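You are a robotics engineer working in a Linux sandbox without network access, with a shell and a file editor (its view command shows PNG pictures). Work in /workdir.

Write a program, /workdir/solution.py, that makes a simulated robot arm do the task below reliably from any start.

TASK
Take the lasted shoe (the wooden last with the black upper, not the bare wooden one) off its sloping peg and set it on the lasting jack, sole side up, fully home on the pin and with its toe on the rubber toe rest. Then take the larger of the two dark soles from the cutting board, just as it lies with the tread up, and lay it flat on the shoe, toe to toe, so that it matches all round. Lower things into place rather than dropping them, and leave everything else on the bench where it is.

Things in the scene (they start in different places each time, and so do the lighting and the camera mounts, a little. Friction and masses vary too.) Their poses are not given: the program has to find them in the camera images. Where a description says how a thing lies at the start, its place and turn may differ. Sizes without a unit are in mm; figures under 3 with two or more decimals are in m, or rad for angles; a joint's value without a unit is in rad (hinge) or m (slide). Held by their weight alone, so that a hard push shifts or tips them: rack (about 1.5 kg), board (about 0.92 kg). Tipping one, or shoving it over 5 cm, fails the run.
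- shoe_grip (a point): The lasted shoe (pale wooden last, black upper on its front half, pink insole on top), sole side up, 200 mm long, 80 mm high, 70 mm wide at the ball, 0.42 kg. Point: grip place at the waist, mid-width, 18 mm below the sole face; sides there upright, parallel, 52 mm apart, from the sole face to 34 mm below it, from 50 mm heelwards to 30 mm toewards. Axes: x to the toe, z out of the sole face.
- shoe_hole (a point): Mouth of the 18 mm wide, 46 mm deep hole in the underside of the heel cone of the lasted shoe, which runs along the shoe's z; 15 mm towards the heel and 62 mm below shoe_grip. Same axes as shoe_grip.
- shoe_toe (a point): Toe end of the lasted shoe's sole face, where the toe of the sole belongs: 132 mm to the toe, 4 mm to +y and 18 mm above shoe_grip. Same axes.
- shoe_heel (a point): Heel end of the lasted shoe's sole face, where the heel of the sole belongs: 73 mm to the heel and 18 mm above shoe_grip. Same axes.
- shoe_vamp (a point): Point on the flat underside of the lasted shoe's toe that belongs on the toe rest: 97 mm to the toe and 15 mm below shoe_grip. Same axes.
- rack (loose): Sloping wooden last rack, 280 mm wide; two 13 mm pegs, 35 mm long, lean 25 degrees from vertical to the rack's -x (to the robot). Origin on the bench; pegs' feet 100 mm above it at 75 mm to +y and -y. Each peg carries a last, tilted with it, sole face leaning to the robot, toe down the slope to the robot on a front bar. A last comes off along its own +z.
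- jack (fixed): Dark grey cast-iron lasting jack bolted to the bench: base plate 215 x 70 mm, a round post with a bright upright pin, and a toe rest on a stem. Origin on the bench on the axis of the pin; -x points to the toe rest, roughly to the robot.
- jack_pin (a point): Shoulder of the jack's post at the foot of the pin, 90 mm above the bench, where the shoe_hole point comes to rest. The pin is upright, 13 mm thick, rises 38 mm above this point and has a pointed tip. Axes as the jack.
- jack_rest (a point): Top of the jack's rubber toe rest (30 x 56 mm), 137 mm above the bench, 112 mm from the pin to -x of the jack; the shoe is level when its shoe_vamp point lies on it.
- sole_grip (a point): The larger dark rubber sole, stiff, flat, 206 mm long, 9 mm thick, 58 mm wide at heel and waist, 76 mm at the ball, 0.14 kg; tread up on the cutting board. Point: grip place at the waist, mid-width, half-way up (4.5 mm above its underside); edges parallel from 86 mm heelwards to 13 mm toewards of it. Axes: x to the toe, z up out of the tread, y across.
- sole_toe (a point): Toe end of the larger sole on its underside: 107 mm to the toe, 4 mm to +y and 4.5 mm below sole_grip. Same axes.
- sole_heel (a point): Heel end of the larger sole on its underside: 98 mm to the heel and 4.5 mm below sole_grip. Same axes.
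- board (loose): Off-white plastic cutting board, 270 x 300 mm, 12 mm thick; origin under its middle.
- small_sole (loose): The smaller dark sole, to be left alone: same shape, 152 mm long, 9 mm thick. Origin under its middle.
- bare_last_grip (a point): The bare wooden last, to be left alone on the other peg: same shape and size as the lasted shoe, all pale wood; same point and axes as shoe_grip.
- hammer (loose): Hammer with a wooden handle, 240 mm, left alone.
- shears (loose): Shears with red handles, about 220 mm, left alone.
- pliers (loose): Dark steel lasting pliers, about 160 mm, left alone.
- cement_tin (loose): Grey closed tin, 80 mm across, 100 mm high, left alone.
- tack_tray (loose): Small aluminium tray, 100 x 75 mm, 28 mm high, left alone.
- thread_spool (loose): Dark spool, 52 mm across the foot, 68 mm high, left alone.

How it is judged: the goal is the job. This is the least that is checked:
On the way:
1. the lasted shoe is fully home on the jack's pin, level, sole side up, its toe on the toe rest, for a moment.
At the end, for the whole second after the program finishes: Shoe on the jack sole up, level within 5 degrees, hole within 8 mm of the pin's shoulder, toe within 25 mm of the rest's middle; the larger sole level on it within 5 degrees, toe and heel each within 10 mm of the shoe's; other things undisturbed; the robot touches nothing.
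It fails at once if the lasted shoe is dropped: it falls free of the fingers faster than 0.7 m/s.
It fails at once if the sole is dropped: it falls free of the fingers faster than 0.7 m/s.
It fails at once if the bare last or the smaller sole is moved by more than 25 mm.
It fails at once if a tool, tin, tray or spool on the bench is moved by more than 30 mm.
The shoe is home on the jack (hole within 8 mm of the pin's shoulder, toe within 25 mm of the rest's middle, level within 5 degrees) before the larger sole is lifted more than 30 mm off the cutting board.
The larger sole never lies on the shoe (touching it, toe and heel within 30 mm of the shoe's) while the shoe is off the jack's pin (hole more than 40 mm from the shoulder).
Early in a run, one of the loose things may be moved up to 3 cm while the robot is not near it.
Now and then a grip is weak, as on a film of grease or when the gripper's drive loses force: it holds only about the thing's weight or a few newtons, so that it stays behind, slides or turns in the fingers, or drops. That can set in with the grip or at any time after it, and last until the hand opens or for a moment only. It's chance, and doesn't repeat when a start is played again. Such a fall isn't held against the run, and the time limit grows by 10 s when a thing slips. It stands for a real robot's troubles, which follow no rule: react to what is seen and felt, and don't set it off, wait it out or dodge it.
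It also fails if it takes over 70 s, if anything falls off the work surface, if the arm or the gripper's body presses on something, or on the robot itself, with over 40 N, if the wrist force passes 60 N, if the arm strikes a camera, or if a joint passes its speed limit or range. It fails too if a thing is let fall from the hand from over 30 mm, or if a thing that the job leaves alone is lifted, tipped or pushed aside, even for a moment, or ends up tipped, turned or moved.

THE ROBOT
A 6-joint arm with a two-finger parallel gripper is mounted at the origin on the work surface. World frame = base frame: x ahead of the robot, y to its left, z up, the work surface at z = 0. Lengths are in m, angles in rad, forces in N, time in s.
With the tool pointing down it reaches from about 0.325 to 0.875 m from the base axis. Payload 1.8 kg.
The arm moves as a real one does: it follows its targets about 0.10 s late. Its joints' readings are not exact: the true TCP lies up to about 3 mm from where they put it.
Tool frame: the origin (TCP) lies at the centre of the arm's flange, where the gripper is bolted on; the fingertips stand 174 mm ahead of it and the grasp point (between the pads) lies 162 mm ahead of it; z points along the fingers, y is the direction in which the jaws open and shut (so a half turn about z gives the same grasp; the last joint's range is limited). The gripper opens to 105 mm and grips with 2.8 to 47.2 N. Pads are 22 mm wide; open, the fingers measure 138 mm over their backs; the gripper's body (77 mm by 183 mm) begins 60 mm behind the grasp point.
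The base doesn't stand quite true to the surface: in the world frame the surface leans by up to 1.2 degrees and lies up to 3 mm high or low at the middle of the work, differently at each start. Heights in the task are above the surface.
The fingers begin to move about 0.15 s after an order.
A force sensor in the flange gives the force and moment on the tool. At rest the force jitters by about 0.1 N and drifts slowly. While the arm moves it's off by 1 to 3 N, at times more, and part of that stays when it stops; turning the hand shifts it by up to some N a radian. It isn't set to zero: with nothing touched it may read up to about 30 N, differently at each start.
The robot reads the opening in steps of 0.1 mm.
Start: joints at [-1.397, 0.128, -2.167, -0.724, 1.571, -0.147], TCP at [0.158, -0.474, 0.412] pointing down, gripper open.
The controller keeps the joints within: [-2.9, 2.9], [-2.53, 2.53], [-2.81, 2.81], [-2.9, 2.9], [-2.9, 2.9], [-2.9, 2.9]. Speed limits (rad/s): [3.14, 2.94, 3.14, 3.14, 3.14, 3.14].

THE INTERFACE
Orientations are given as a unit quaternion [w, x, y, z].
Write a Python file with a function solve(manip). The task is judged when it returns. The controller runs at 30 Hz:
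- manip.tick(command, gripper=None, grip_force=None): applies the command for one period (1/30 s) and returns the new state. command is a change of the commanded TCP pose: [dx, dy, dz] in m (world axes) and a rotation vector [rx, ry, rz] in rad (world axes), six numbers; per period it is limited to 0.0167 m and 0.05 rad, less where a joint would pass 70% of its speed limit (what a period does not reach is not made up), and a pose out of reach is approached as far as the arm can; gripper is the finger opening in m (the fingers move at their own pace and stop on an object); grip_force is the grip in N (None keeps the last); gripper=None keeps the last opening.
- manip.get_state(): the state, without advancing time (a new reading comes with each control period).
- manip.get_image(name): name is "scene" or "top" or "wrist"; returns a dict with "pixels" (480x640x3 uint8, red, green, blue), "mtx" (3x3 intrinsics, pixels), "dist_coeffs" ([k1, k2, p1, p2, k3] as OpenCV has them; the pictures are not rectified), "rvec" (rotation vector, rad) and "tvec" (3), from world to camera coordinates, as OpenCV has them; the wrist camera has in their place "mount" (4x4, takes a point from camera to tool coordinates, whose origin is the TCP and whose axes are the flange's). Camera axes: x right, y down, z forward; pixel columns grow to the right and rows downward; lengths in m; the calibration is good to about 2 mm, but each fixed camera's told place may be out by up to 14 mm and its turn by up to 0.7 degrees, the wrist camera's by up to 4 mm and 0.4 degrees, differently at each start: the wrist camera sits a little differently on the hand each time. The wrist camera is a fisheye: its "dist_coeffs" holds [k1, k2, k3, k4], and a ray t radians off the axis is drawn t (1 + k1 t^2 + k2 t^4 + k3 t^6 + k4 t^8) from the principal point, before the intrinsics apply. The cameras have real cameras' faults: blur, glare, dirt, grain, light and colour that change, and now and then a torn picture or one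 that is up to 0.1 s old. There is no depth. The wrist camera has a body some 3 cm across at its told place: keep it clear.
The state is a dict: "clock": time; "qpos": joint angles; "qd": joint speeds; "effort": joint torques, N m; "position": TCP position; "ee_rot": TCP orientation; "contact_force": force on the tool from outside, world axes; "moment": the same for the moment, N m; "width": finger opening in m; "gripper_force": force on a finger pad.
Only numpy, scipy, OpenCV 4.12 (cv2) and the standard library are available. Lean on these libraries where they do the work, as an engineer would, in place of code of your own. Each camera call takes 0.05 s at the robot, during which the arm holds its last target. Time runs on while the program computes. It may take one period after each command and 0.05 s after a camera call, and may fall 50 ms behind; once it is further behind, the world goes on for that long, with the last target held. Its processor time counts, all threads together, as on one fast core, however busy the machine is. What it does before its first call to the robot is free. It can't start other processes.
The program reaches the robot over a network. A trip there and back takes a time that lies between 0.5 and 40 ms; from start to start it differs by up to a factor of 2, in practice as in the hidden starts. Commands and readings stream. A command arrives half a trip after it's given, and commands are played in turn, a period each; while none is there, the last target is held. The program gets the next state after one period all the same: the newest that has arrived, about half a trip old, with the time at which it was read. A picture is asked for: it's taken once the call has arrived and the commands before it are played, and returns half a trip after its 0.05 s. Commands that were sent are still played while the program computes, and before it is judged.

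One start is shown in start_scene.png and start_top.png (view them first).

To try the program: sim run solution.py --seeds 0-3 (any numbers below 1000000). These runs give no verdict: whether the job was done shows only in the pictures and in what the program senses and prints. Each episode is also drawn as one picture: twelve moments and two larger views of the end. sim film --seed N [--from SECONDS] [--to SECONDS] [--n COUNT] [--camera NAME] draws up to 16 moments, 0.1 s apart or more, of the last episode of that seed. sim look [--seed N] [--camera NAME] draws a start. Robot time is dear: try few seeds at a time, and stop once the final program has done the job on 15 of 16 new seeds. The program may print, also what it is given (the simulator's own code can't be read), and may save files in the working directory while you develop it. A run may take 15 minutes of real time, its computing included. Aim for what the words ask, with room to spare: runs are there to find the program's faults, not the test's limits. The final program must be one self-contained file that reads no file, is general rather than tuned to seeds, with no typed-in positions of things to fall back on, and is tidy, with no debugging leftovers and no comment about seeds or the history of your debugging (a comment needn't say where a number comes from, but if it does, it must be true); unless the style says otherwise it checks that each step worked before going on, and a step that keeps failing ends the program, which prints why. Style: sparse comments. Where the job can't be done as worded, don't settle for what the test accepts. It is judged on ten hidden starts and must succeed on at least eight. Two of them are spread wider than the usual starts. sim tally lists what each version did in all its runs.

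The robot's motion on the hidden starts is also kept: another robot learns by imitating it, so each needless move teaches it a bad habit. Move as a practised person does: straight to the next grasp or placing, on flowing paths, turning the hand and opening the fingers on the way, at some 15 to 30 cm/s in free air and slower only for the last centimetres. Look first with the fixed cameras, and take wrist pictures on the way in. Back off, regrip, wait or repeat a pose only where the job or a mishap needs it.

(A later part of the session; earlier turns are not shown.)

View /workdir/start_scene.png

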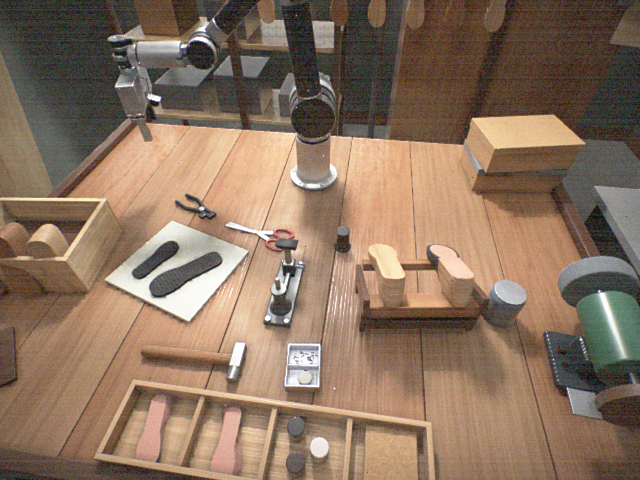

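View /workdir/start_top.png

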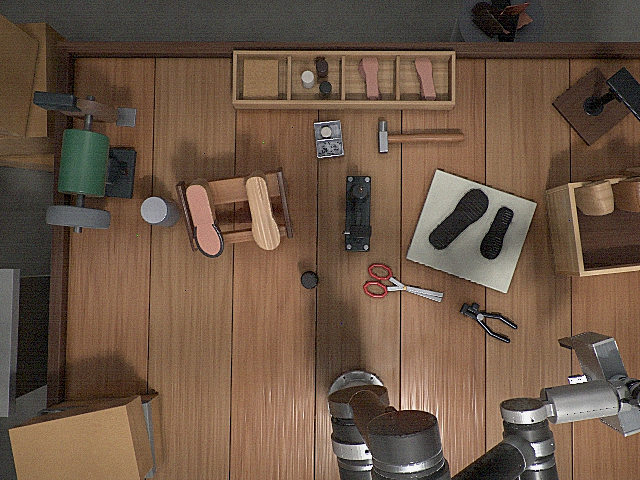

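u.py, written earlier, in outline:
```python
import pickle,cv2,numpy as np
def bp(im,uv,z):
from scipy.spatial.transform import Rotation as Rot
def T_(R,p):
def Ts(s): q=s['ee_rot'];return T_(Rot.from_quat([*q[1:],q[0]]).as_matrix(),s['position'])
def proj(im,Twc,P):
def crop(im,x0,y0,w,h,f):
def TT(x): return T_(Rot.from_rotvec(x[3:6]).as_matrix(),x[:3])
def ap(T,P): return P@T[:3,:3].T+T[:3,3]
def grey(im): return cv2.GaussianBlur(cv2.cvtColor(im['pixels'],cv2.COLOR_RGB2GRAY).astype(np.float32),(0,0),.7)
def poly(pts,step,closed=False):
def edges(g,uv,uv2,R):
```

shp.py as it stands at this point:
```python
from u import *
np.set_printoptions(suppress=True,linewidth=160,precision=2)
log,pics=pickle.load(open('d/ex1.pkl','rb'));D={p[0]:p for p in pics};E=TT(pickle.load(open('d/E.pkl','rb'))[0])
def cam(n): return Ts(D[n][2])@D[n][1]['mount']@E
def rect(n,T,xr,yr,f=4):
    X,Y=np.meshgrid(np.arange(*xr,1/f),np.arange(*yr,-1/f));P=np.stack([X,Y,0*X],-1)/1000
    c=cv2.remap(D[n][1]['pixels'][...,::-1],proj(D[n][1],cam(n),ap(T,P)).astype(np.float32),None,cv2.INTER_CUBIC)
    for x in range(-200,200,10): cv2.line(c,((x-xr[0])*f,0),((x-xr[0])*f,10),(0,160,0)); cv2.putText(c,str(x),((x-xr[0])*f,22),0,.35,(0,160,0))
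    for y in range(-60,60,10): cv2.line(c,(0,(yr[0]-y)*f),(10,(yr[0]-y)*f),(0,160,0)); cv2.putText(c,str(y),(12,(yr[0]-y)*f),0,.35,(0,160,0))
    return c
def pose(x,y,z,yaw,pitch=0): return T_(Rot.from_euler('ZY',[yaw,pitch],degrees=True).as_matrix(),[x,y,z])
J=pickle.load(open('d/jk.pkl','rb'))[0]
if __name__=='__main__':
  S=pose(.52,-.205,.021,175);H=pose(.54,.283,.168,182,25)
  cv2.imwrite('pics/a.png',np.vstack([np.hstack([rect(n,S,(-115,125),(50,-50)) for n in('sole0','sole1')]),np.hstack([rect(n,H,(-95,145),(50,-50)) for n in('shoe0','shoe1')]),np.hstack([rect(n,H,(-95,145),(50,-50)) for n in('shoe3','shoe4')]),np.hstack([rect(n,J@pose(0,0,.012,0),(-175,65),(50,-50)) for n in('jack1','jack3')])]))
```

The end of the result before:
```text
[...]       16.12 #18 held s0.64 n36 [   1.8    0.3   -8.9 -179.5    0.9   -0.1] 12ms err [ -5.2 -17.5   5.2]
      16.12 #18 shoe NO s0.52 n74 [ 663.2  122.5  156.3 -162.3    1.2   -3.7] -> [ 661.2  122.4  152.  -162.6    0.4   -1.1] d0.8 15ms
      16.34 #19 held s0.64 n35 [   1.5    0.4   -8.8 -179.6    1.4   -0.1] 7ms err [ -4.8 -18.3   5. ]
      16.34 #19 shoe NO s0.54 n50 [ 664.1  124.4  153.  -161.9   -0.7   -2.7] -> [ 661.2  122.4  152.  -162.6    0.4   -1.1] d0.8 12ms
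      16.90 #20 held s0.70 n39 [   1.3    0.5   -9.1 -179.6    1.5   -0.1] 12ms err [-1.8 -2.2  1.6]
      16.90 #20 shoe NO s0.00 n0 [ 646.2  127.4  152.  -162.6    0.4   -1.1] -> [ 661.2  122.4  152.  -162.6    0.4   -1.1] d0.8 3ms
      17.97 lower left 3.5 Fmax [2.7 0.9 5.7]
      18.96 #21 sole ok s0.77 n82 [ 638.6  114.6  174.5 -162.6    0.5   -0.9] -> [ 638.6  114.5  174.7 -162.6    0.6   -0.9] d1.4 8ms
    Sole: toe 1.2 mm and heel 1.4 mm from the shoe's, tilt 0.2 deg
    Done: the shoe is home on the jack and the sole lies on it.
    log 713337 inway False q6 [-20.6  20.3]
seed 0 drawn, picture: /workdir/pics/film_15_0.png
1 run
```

View /workdir/pics/film_15_0.png

```bash
cd /workdir; cat > show.py <<'E'
import sys
from u import *
np.set_printoptions(suppress=True,linewidth=200,precision=1)
L=pickle.load(open(f'd/r{sys.argv[1]}.pkl','rb'))
if sys.argv[2]=='i':
    ims=[]
    for k in map(int,sys.argv[3:]):
        c=cv2.resize(L['im'][k][1]['pixels'][:380,:,::-1],None,fx=1.5,fy=1.5)
        for e in L['ev']:
            if e[0]==k:
                for p in e[1]: cv2.circle(c,tuple(((p+.5)*1.5-.5).round().astype(int).tolist()),1,(0,255,0) if e[2]>.55 else (0,0,255),-1)
        ims.append(cv2.putText(c,str(k),(10,560),0,1,(0,255,0),2))
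    if len(ims)%2: ims.append(ims[0]*0)
    cv2.imwrite('pics/a.png',np.vstack([np.hstack(ims[i:i+2]) for i in range(0,len(ims),2)]))
else:
    a,b=map(float,sys.argv[3:5]);st=int(sys.argv[5]) if len(sys.argv)>5 else 1;f0=None
    for s,t,g in L['st'][::st]:
        if a<=s['clock']<=b:
            f0=f0 or s;p=ap(Ts(s),np.array([0,0,.162]))
            print('%.2f'%s['clock'],t[:3]*1e3,(p-t[:3])*1e3,'F',s['contact_force']-f0['contact_force'],'M',(s['moment']-f0['moment'])*100,'w %.1f g %.1f'%(s['width']*1e3,s['gripper_force']))
E
python3 show.py 713337 i 5 6 8 9 11 12 18 21; python3 show.py 713337 f 4.8 6.6 2; echo;  python3 show.py 713337 f 7.8 10.6 2
```

View /workdir/pics/a.png

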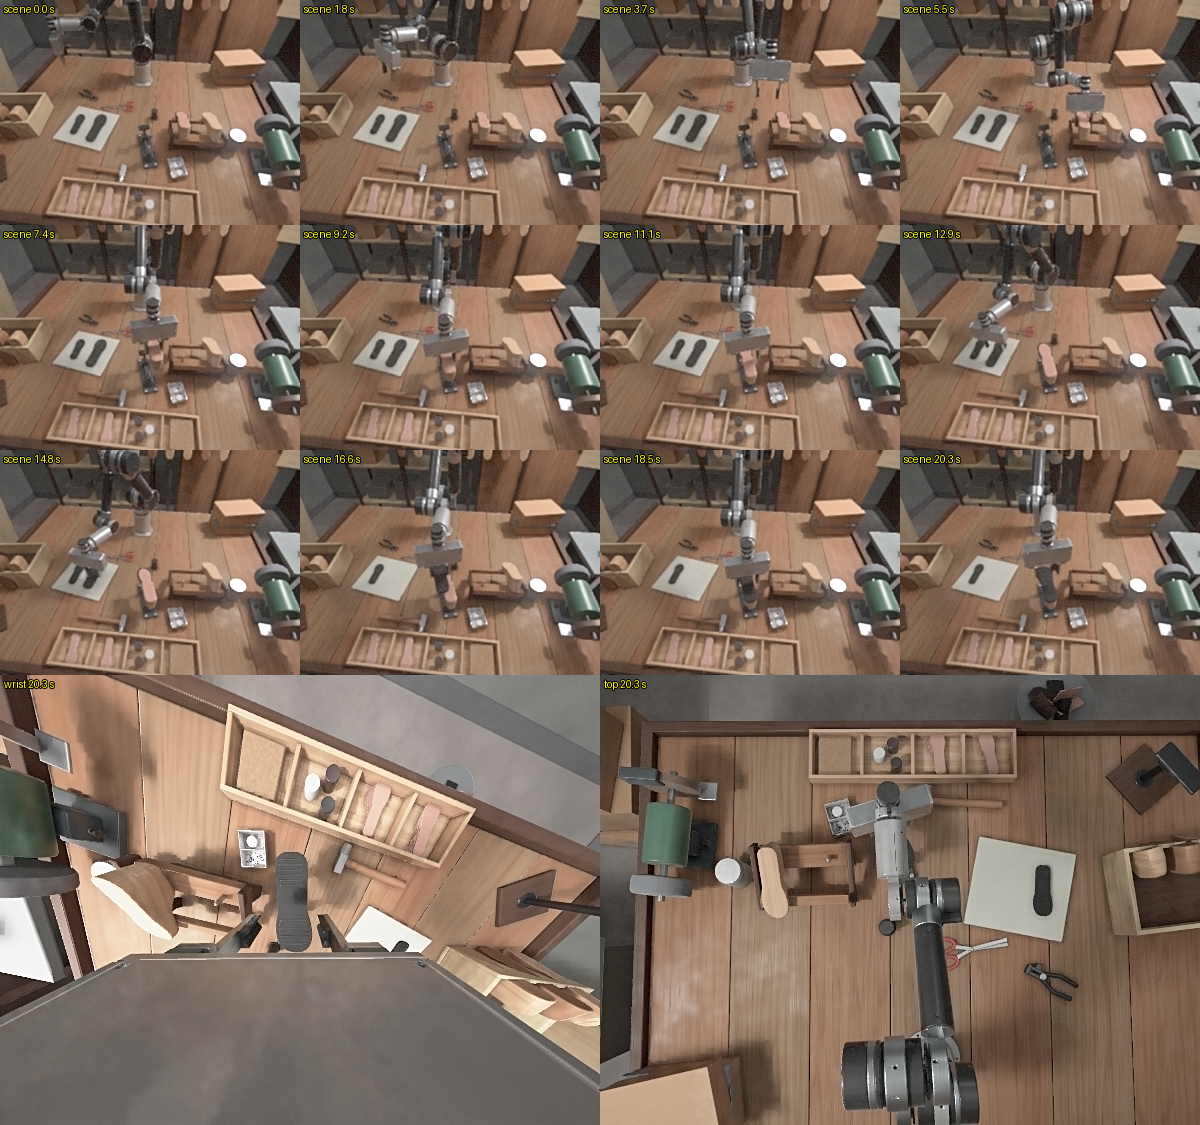

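```text
4.83 [529.3 287.3 156. ] [-5.8  3.3  9.3] F [0. 0. 0.] M [0. 0. 0.] w 80.1 g 0.0
4.89 [530.6 287.5 153.1] [-4.4  2.3  7.6] F [0.2 0.1 0.3] M [0.3 0.5 0.6] w 80.1 g 0.0
4.96 [531.8 287.7 150.7] [-3.2  1.4  6.2] F [-0.1 -0.   0.3] M [-0.6  1.8  0.5] w 80.1 g 0.0
5.03 [532.7 287.9 148.7] [-2.3  0.6  5.1] F [-0.  -0.1  0.3] M [ 0.2  0.8 -0.4] w 80.1 g 0.0
5.09 [533.5 288.  147.1] [-1.6  0.2  4.3] F [-0.1  0.1  0.2] M [ 0.4  1.5 -0.2] w 80.1 g 0.0
5.16 [534.2 288.2 145.7] [-1.1 -0.1  3.8] F [-0.8 -0.5  0.1] M [-1.2  1.6 -0. ] w 80.1 g 0.0
5.22 [534.2 288.2 145.6] [-0.2 -0.2  2.2] F [ 0.2 -0.3  0.7] M [ 0.6 -0.3 -0.3] w 80.1 g 0.0
5.29 [534.2 288.2 145.6] [ 0.1 -0.3  1.1] F [ 0.  -0.2  0.6] M [ 0.3 -0.4 -0.1] w 80.1 g 0.0
5.36 [534.2 288.2 145.6] [ 0.2 -0.3  0.9] F [0.  0.1 0.7] M [ 0.3  0.3 -0.2] w 79.8 g 0.0
5.42 [534.2 288.2 145.6] [ 0.3 -0.3  1. ] F [ 0.1 -0.2  0.5] M [ 0.4  0.1 -0.4] w 72.2 g 0.0
5.49 [534.2 288.2 145.6] [ 0.3 -0.3  1. ] F [ 0.4 -0.2  0.7] M [-0.3  0.6 -0.4] w 60.8 g 0.0
5.56 [534.2 288.2 145.6] [ 0.4 -0.2  1.1] F [1.6 1.1 0.7] M [  7.3 -31.6  -2.1] w 52.5 g 23.6
5.68 [533.9 288.1 146.3] [ 0.7 -0.2  0.4] F [0.6 0.1 0.2] M [-1.2  0.6 -9. ] w 52.5 g 23.6
5.75 [532.7 287.9 149.1] [ 1.9  0.  -2.4] F [ 0.5  0.1 -0.2] M [-1.1  1.  -8.8] w 52.5 g 23.6
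5.82 [531.3 287.6 152.6] [ 3.3  0.3 -5.6] F [-0.4 -0.3 -5.1] M [-13.8  47.9  -1. ] w 52.4 g 23.6
5.88 [529.4 287.3 156.9] [ 5.3  0.7 -7.1] F [ 0.9 -0.2 -4.6] M [-2.  24.   1.1] w 52.4 g 23.6
5.95 [527.2 286.9 162.2] [ 5.8  0.3 -9. ] F [ 1.2 -0.1 -5.6] M [-6.3 29.3 -0.2] w 52.4 g 23.6
6.02 [524.3 286.4 168.9] [  6.3  -0.2 -10.2] F [ 0.2  0.5 -5.4] M [-5.3 30.1  0.4] w 52.4 g 23.6
6.14 [520.8 285.8 177.3] [ 6.4 -1.  -5.5] F [-0.8  0.2 -4.2] M [-6.8 52.9  2.2] w 52.4 g 23.6
6.21 [516.8 285.  186.7] [  7.9  -1.3 -10.8] F [ 0.6 -0.3 -5.7] M [-5.1 25.8 -0.7] w 52.4 g 23.6
6.28 [515.3 282.8 194.2] [  6.   -0.7 -12.6] F [-0.2  0.1 -5.7] M [-6.2 32.5 -0.1] w 52.4 g 23.6
6.34 [516.  278.6 201.4] [  2.4   2.4 -11.6] F [ 0.1 -0.6 -4.9] M [-8.  27.6 -5.1] w 52.4 g 23.6
6.41 [519.2 272.1 208.2] [ -3.    8.9 -10.8] F [-0.1  1.8 -4.1] M [18.2 19.8  6.5] w 52.4 g 23.5
6.47 [524.6 263.9 214.4] [ -9.9  12.9 -12.3] F [-2.2  1.1 -4.3] M [ 2.7 34.   2.4] w 52.4 g 23.6
6.54 [531.7 254.4 219.8] [-15.1  15.2 -13.3] F [-2.7 -0.2 -4.9] M [ 0.3 26.4  0.8] w 52.4 g 23.6

7.86 [651.9 112.2 199.4] [-3.2  1.4  3.8] F [0. 0. 0.] M [0. 0. 0.] w 52.4 g 23.6
7.92 [652.2 112.  196.5] [-2.3  0.9  4.6] F [-0.2  0.5 -0.2] M [-0.8 -3.7  0.5] w 52.4 g 23.6
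7.99 [652.3 111.9 194.1] [-0.8  0.5  5. ] F [-0.6 -0.4 -0.5] M [-0.3 -3.1  1.7] w 52.4 g 23.6
8.06 [652.3 112.  192.7] [0.4 0.2 4.3] F [ 0.2  0.3 -1. ] M [ 0.3 -4.1  1.2] w 52.4 g 23.6
8.12 [652.3 112.  190.7] [1.3 0.  4.8] F [-0.5  0.2 -0.6] M [-0.2 -0.4  1.9] w 52.4 g 23.6
8.19 [652.3 112.1 188.7] [2.3 0.  6. ] F [-0.2  0.2 -0.2] M [ 0.3 -0.1  0.9] w 52.4 g 23.6
8.26 [652.3 112.1 186.7] [3.2 0.  7.2] F [ 0.6 -0.1  0. ] M [ 0.6 -4.8  1.3] w 52.4 g 23.6
8.32 [652.3 112.1 184.7] [ 3.  -0.   7.1] F [-0.  -1.1  0.3] M [-1.1 -2.2  1.2] w 52.4 g 23.6
8.39 [652.3 112.2 182.7] [ 2.1 -0.1  6.1] F [-0.4 -0.2 -0.3] M [0.2 1.  1.3] w 52.4 g 23.6
8.46 [652.3 112.2 180.7] [ 1.6 -0.   5.4] F [-1.5  4.   2.3] M [97.5 26.8 13.4] w 52.4 g 23.3
8.53 [652.2 112.6 178.7] [ 1.8 -0.1  5.6] F [-3.6  7.8  5.4] M [199.   66.1  28. ] w 52.4 g 23.2
8.59 [651.9 113.3 181.5] [ 2.  -0.6  1.1] F [-1.7  8.2  3.2] M [207.8  34.5  27.9] w 52.2 g 23.4
8.66 [651.7 114.  180.8] [ 1.8 -1.4  1.3] F [-2.2  7.2  2.2] M [183.4  40.7  24.3] w 52.2 g 23.5
8.72 [651.5 114.6 179.3] [ 2.1 -2.   2.8] F [-3.1  6.9  3.9] M [178.   64.6  25.1] w 52.2 g 23.5
8.79 [651.2 115.3 177.1] [ 2.3 -2.7  5. ] F [-3.8  6.8  4.7] M [176.7  75.9  26.8] w 52.2 g 23.5
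8.86 [650.9 115.9 180.1] [ 2.7 -3.1  1.4] F [-3.8  8.8  5.9] M [228.   69.5  32. ] w 52.2 g 23.4
8.93 [650.6 116.6 180. ] [ 2.7 -3.9  1.2] F [-1.7  8.3  2.5] M [205.6  28.5  24.4] w 52.1 g 23.5
8.99 [650.5 117.4 178.9] [ 2.8 -4.7  2.3] F [-2.2  8.4  4.1] M [212.2  39.7  27.8] w 52.1 g 23.5
9.06 [650.3 118.1 180.3] [ 2.9 -5.4  0.8] F [-2.9  7.9  5.4] M [204.9  46.2  27.7] w 52.1 g 23.5
9.12 [650.  118.8 180.2] [ 2.9 -6.1  0.6] F [-1.6  8.3  2.4] M [204.4  26.1  24.7] w 52.1 g 23.5
9.19 [649.9 119.4 179.1] [ 2.9 -6.4  1.7] F [-1.   3.3  2.5] M [94.7 12.8 12.3] w 52.1 g 23.7
9.26 [649.9 119.5 177.1] [ 2.6 -6.2  3.4] F [-0.3  1.7  1.4] M [49.   1.6  6.6] w 52.1 g 23.7
9.32 [649.9 119.5 174.5] [ 2.  -5.8  5.2] F [0.  0.4 0.1] M [6.8 2.8 1.3] w 52.1 g 23.8
9.39 [649.9 119.6 171.7] [ 1.7 -5.   6.3] F [-0.3  0.1 -0.1] M [-0.5 -0.9  0.9] w 52.1 g 23.8
9.46 [649.9 119.7 168.7] [ 1.4 -3.9  6.4] F [ 0.1 -0.4 -0.1] M [-1.  -1.4  0.4] w 52.1 g 23.8
9.53 [649.9 119.7 165.7] [ 0.9 -2.8  5.7] F [ 0.2 -0.  -0.7] M [ 0.6 -1.2  0.6] w 52.1 g 23.8
9.59 [649.9 119.8 162.7] [ 0.6 -1.9  5.1] F [ 0.3 -0.1 -0.2] M [ 0.8 -0.3  1.2] w 52.1 g 23.8
9.66 [649.8 119.9 159.7] [ 0.4 -1.3  4.9] F [ 0.1 -0.8 -0.3] M [-1.2 -0.2  0.4] w 52.1 g 23.8
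9.72 [649.8 119.9 157.2] [ 0.5 -1.   4.5] F [ 0.4 -2.  -0.6] M [-41.7 -16.4  -5.3] w 52.1 g 23.8
9.79 [649.8 120.  155.4] [ 0.6 -1.   3.8] F [ 0.4 -1.9 -0.1] M [-47.  -18.7  -5.7] w 52.1 g 23.8
9.86 [649.8 120.  154. ] [ 0.6 -1.   2.9] F [ 0.3 -2.7  0. ] M [-58.5 -22.6  -7.9] w 52.1 g 23.8
9.93 [649.8 120.  153. ] [ 0.6 -1.   2.4] F [ 1.3 -3.3  0.3] M [-69.6 -25.3 -10.1] w 52.1 g 23.8
9.99 [649.9 119.9 152.2] [ 0.6 -0.9  2.2] F [ 0.5 -3.5  1.6] M [-77.  -11.7 -17.2] w 52.1 g 23.8
10.06 [649.9 119.8 151.4] [ 0.8 -0.8  2.5] F [ 0.7 -3.1  2.8] M [-78.6   6.  -21.1] w 52.1 g 23.8
10.12 [649.9 119.8 150.6] [ 0.9 -0.7  2.9] F [ 0.3 -3.2  3.6] M [-81.6  15.3 -25.6] w 52.1 g 23.8
10.19 [649.9 119.8 151.2] [ 1.  -0.6  1.7] F [ 0.6 -3.3  5.3] M [-86.7  25.9 -36.5] w 52.1 g 23.8
10.26 [649.9 119.8 151.2] [ 1.1 -0.6  1.4] F [ 1.1 -3.6  5.6] M [-86.8  12.2 -46.4] w 52.1 g 23.8
10.32 [649.9 119.8 151.2] [ 1.1 -0.6  1.4] F [ 1.3 -3.8  5.6] M [-91.9  10.  -46. ] w 52.1 g 23.8
10.39 [649.9 119.8 151.2] [ 0.9 -0.3  1.3] F [-0.1  0.   3.5] M [-3.5 10.7  1.5] w 55.2 g 0.0
10.46 [649.9 119.8 151.2] [0.9 0.3 1.3] F [-0.  -0.   4.1] M [-1.7  8.9  0.8] w 65.4 g 0.0
10.53 [649.9 119.8 151.2] [0.8 0.7 1.3] F [-0.1 -0.1  3.9] M [-2.2  9.9 -0.1] w 75.6 g 0.0
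```

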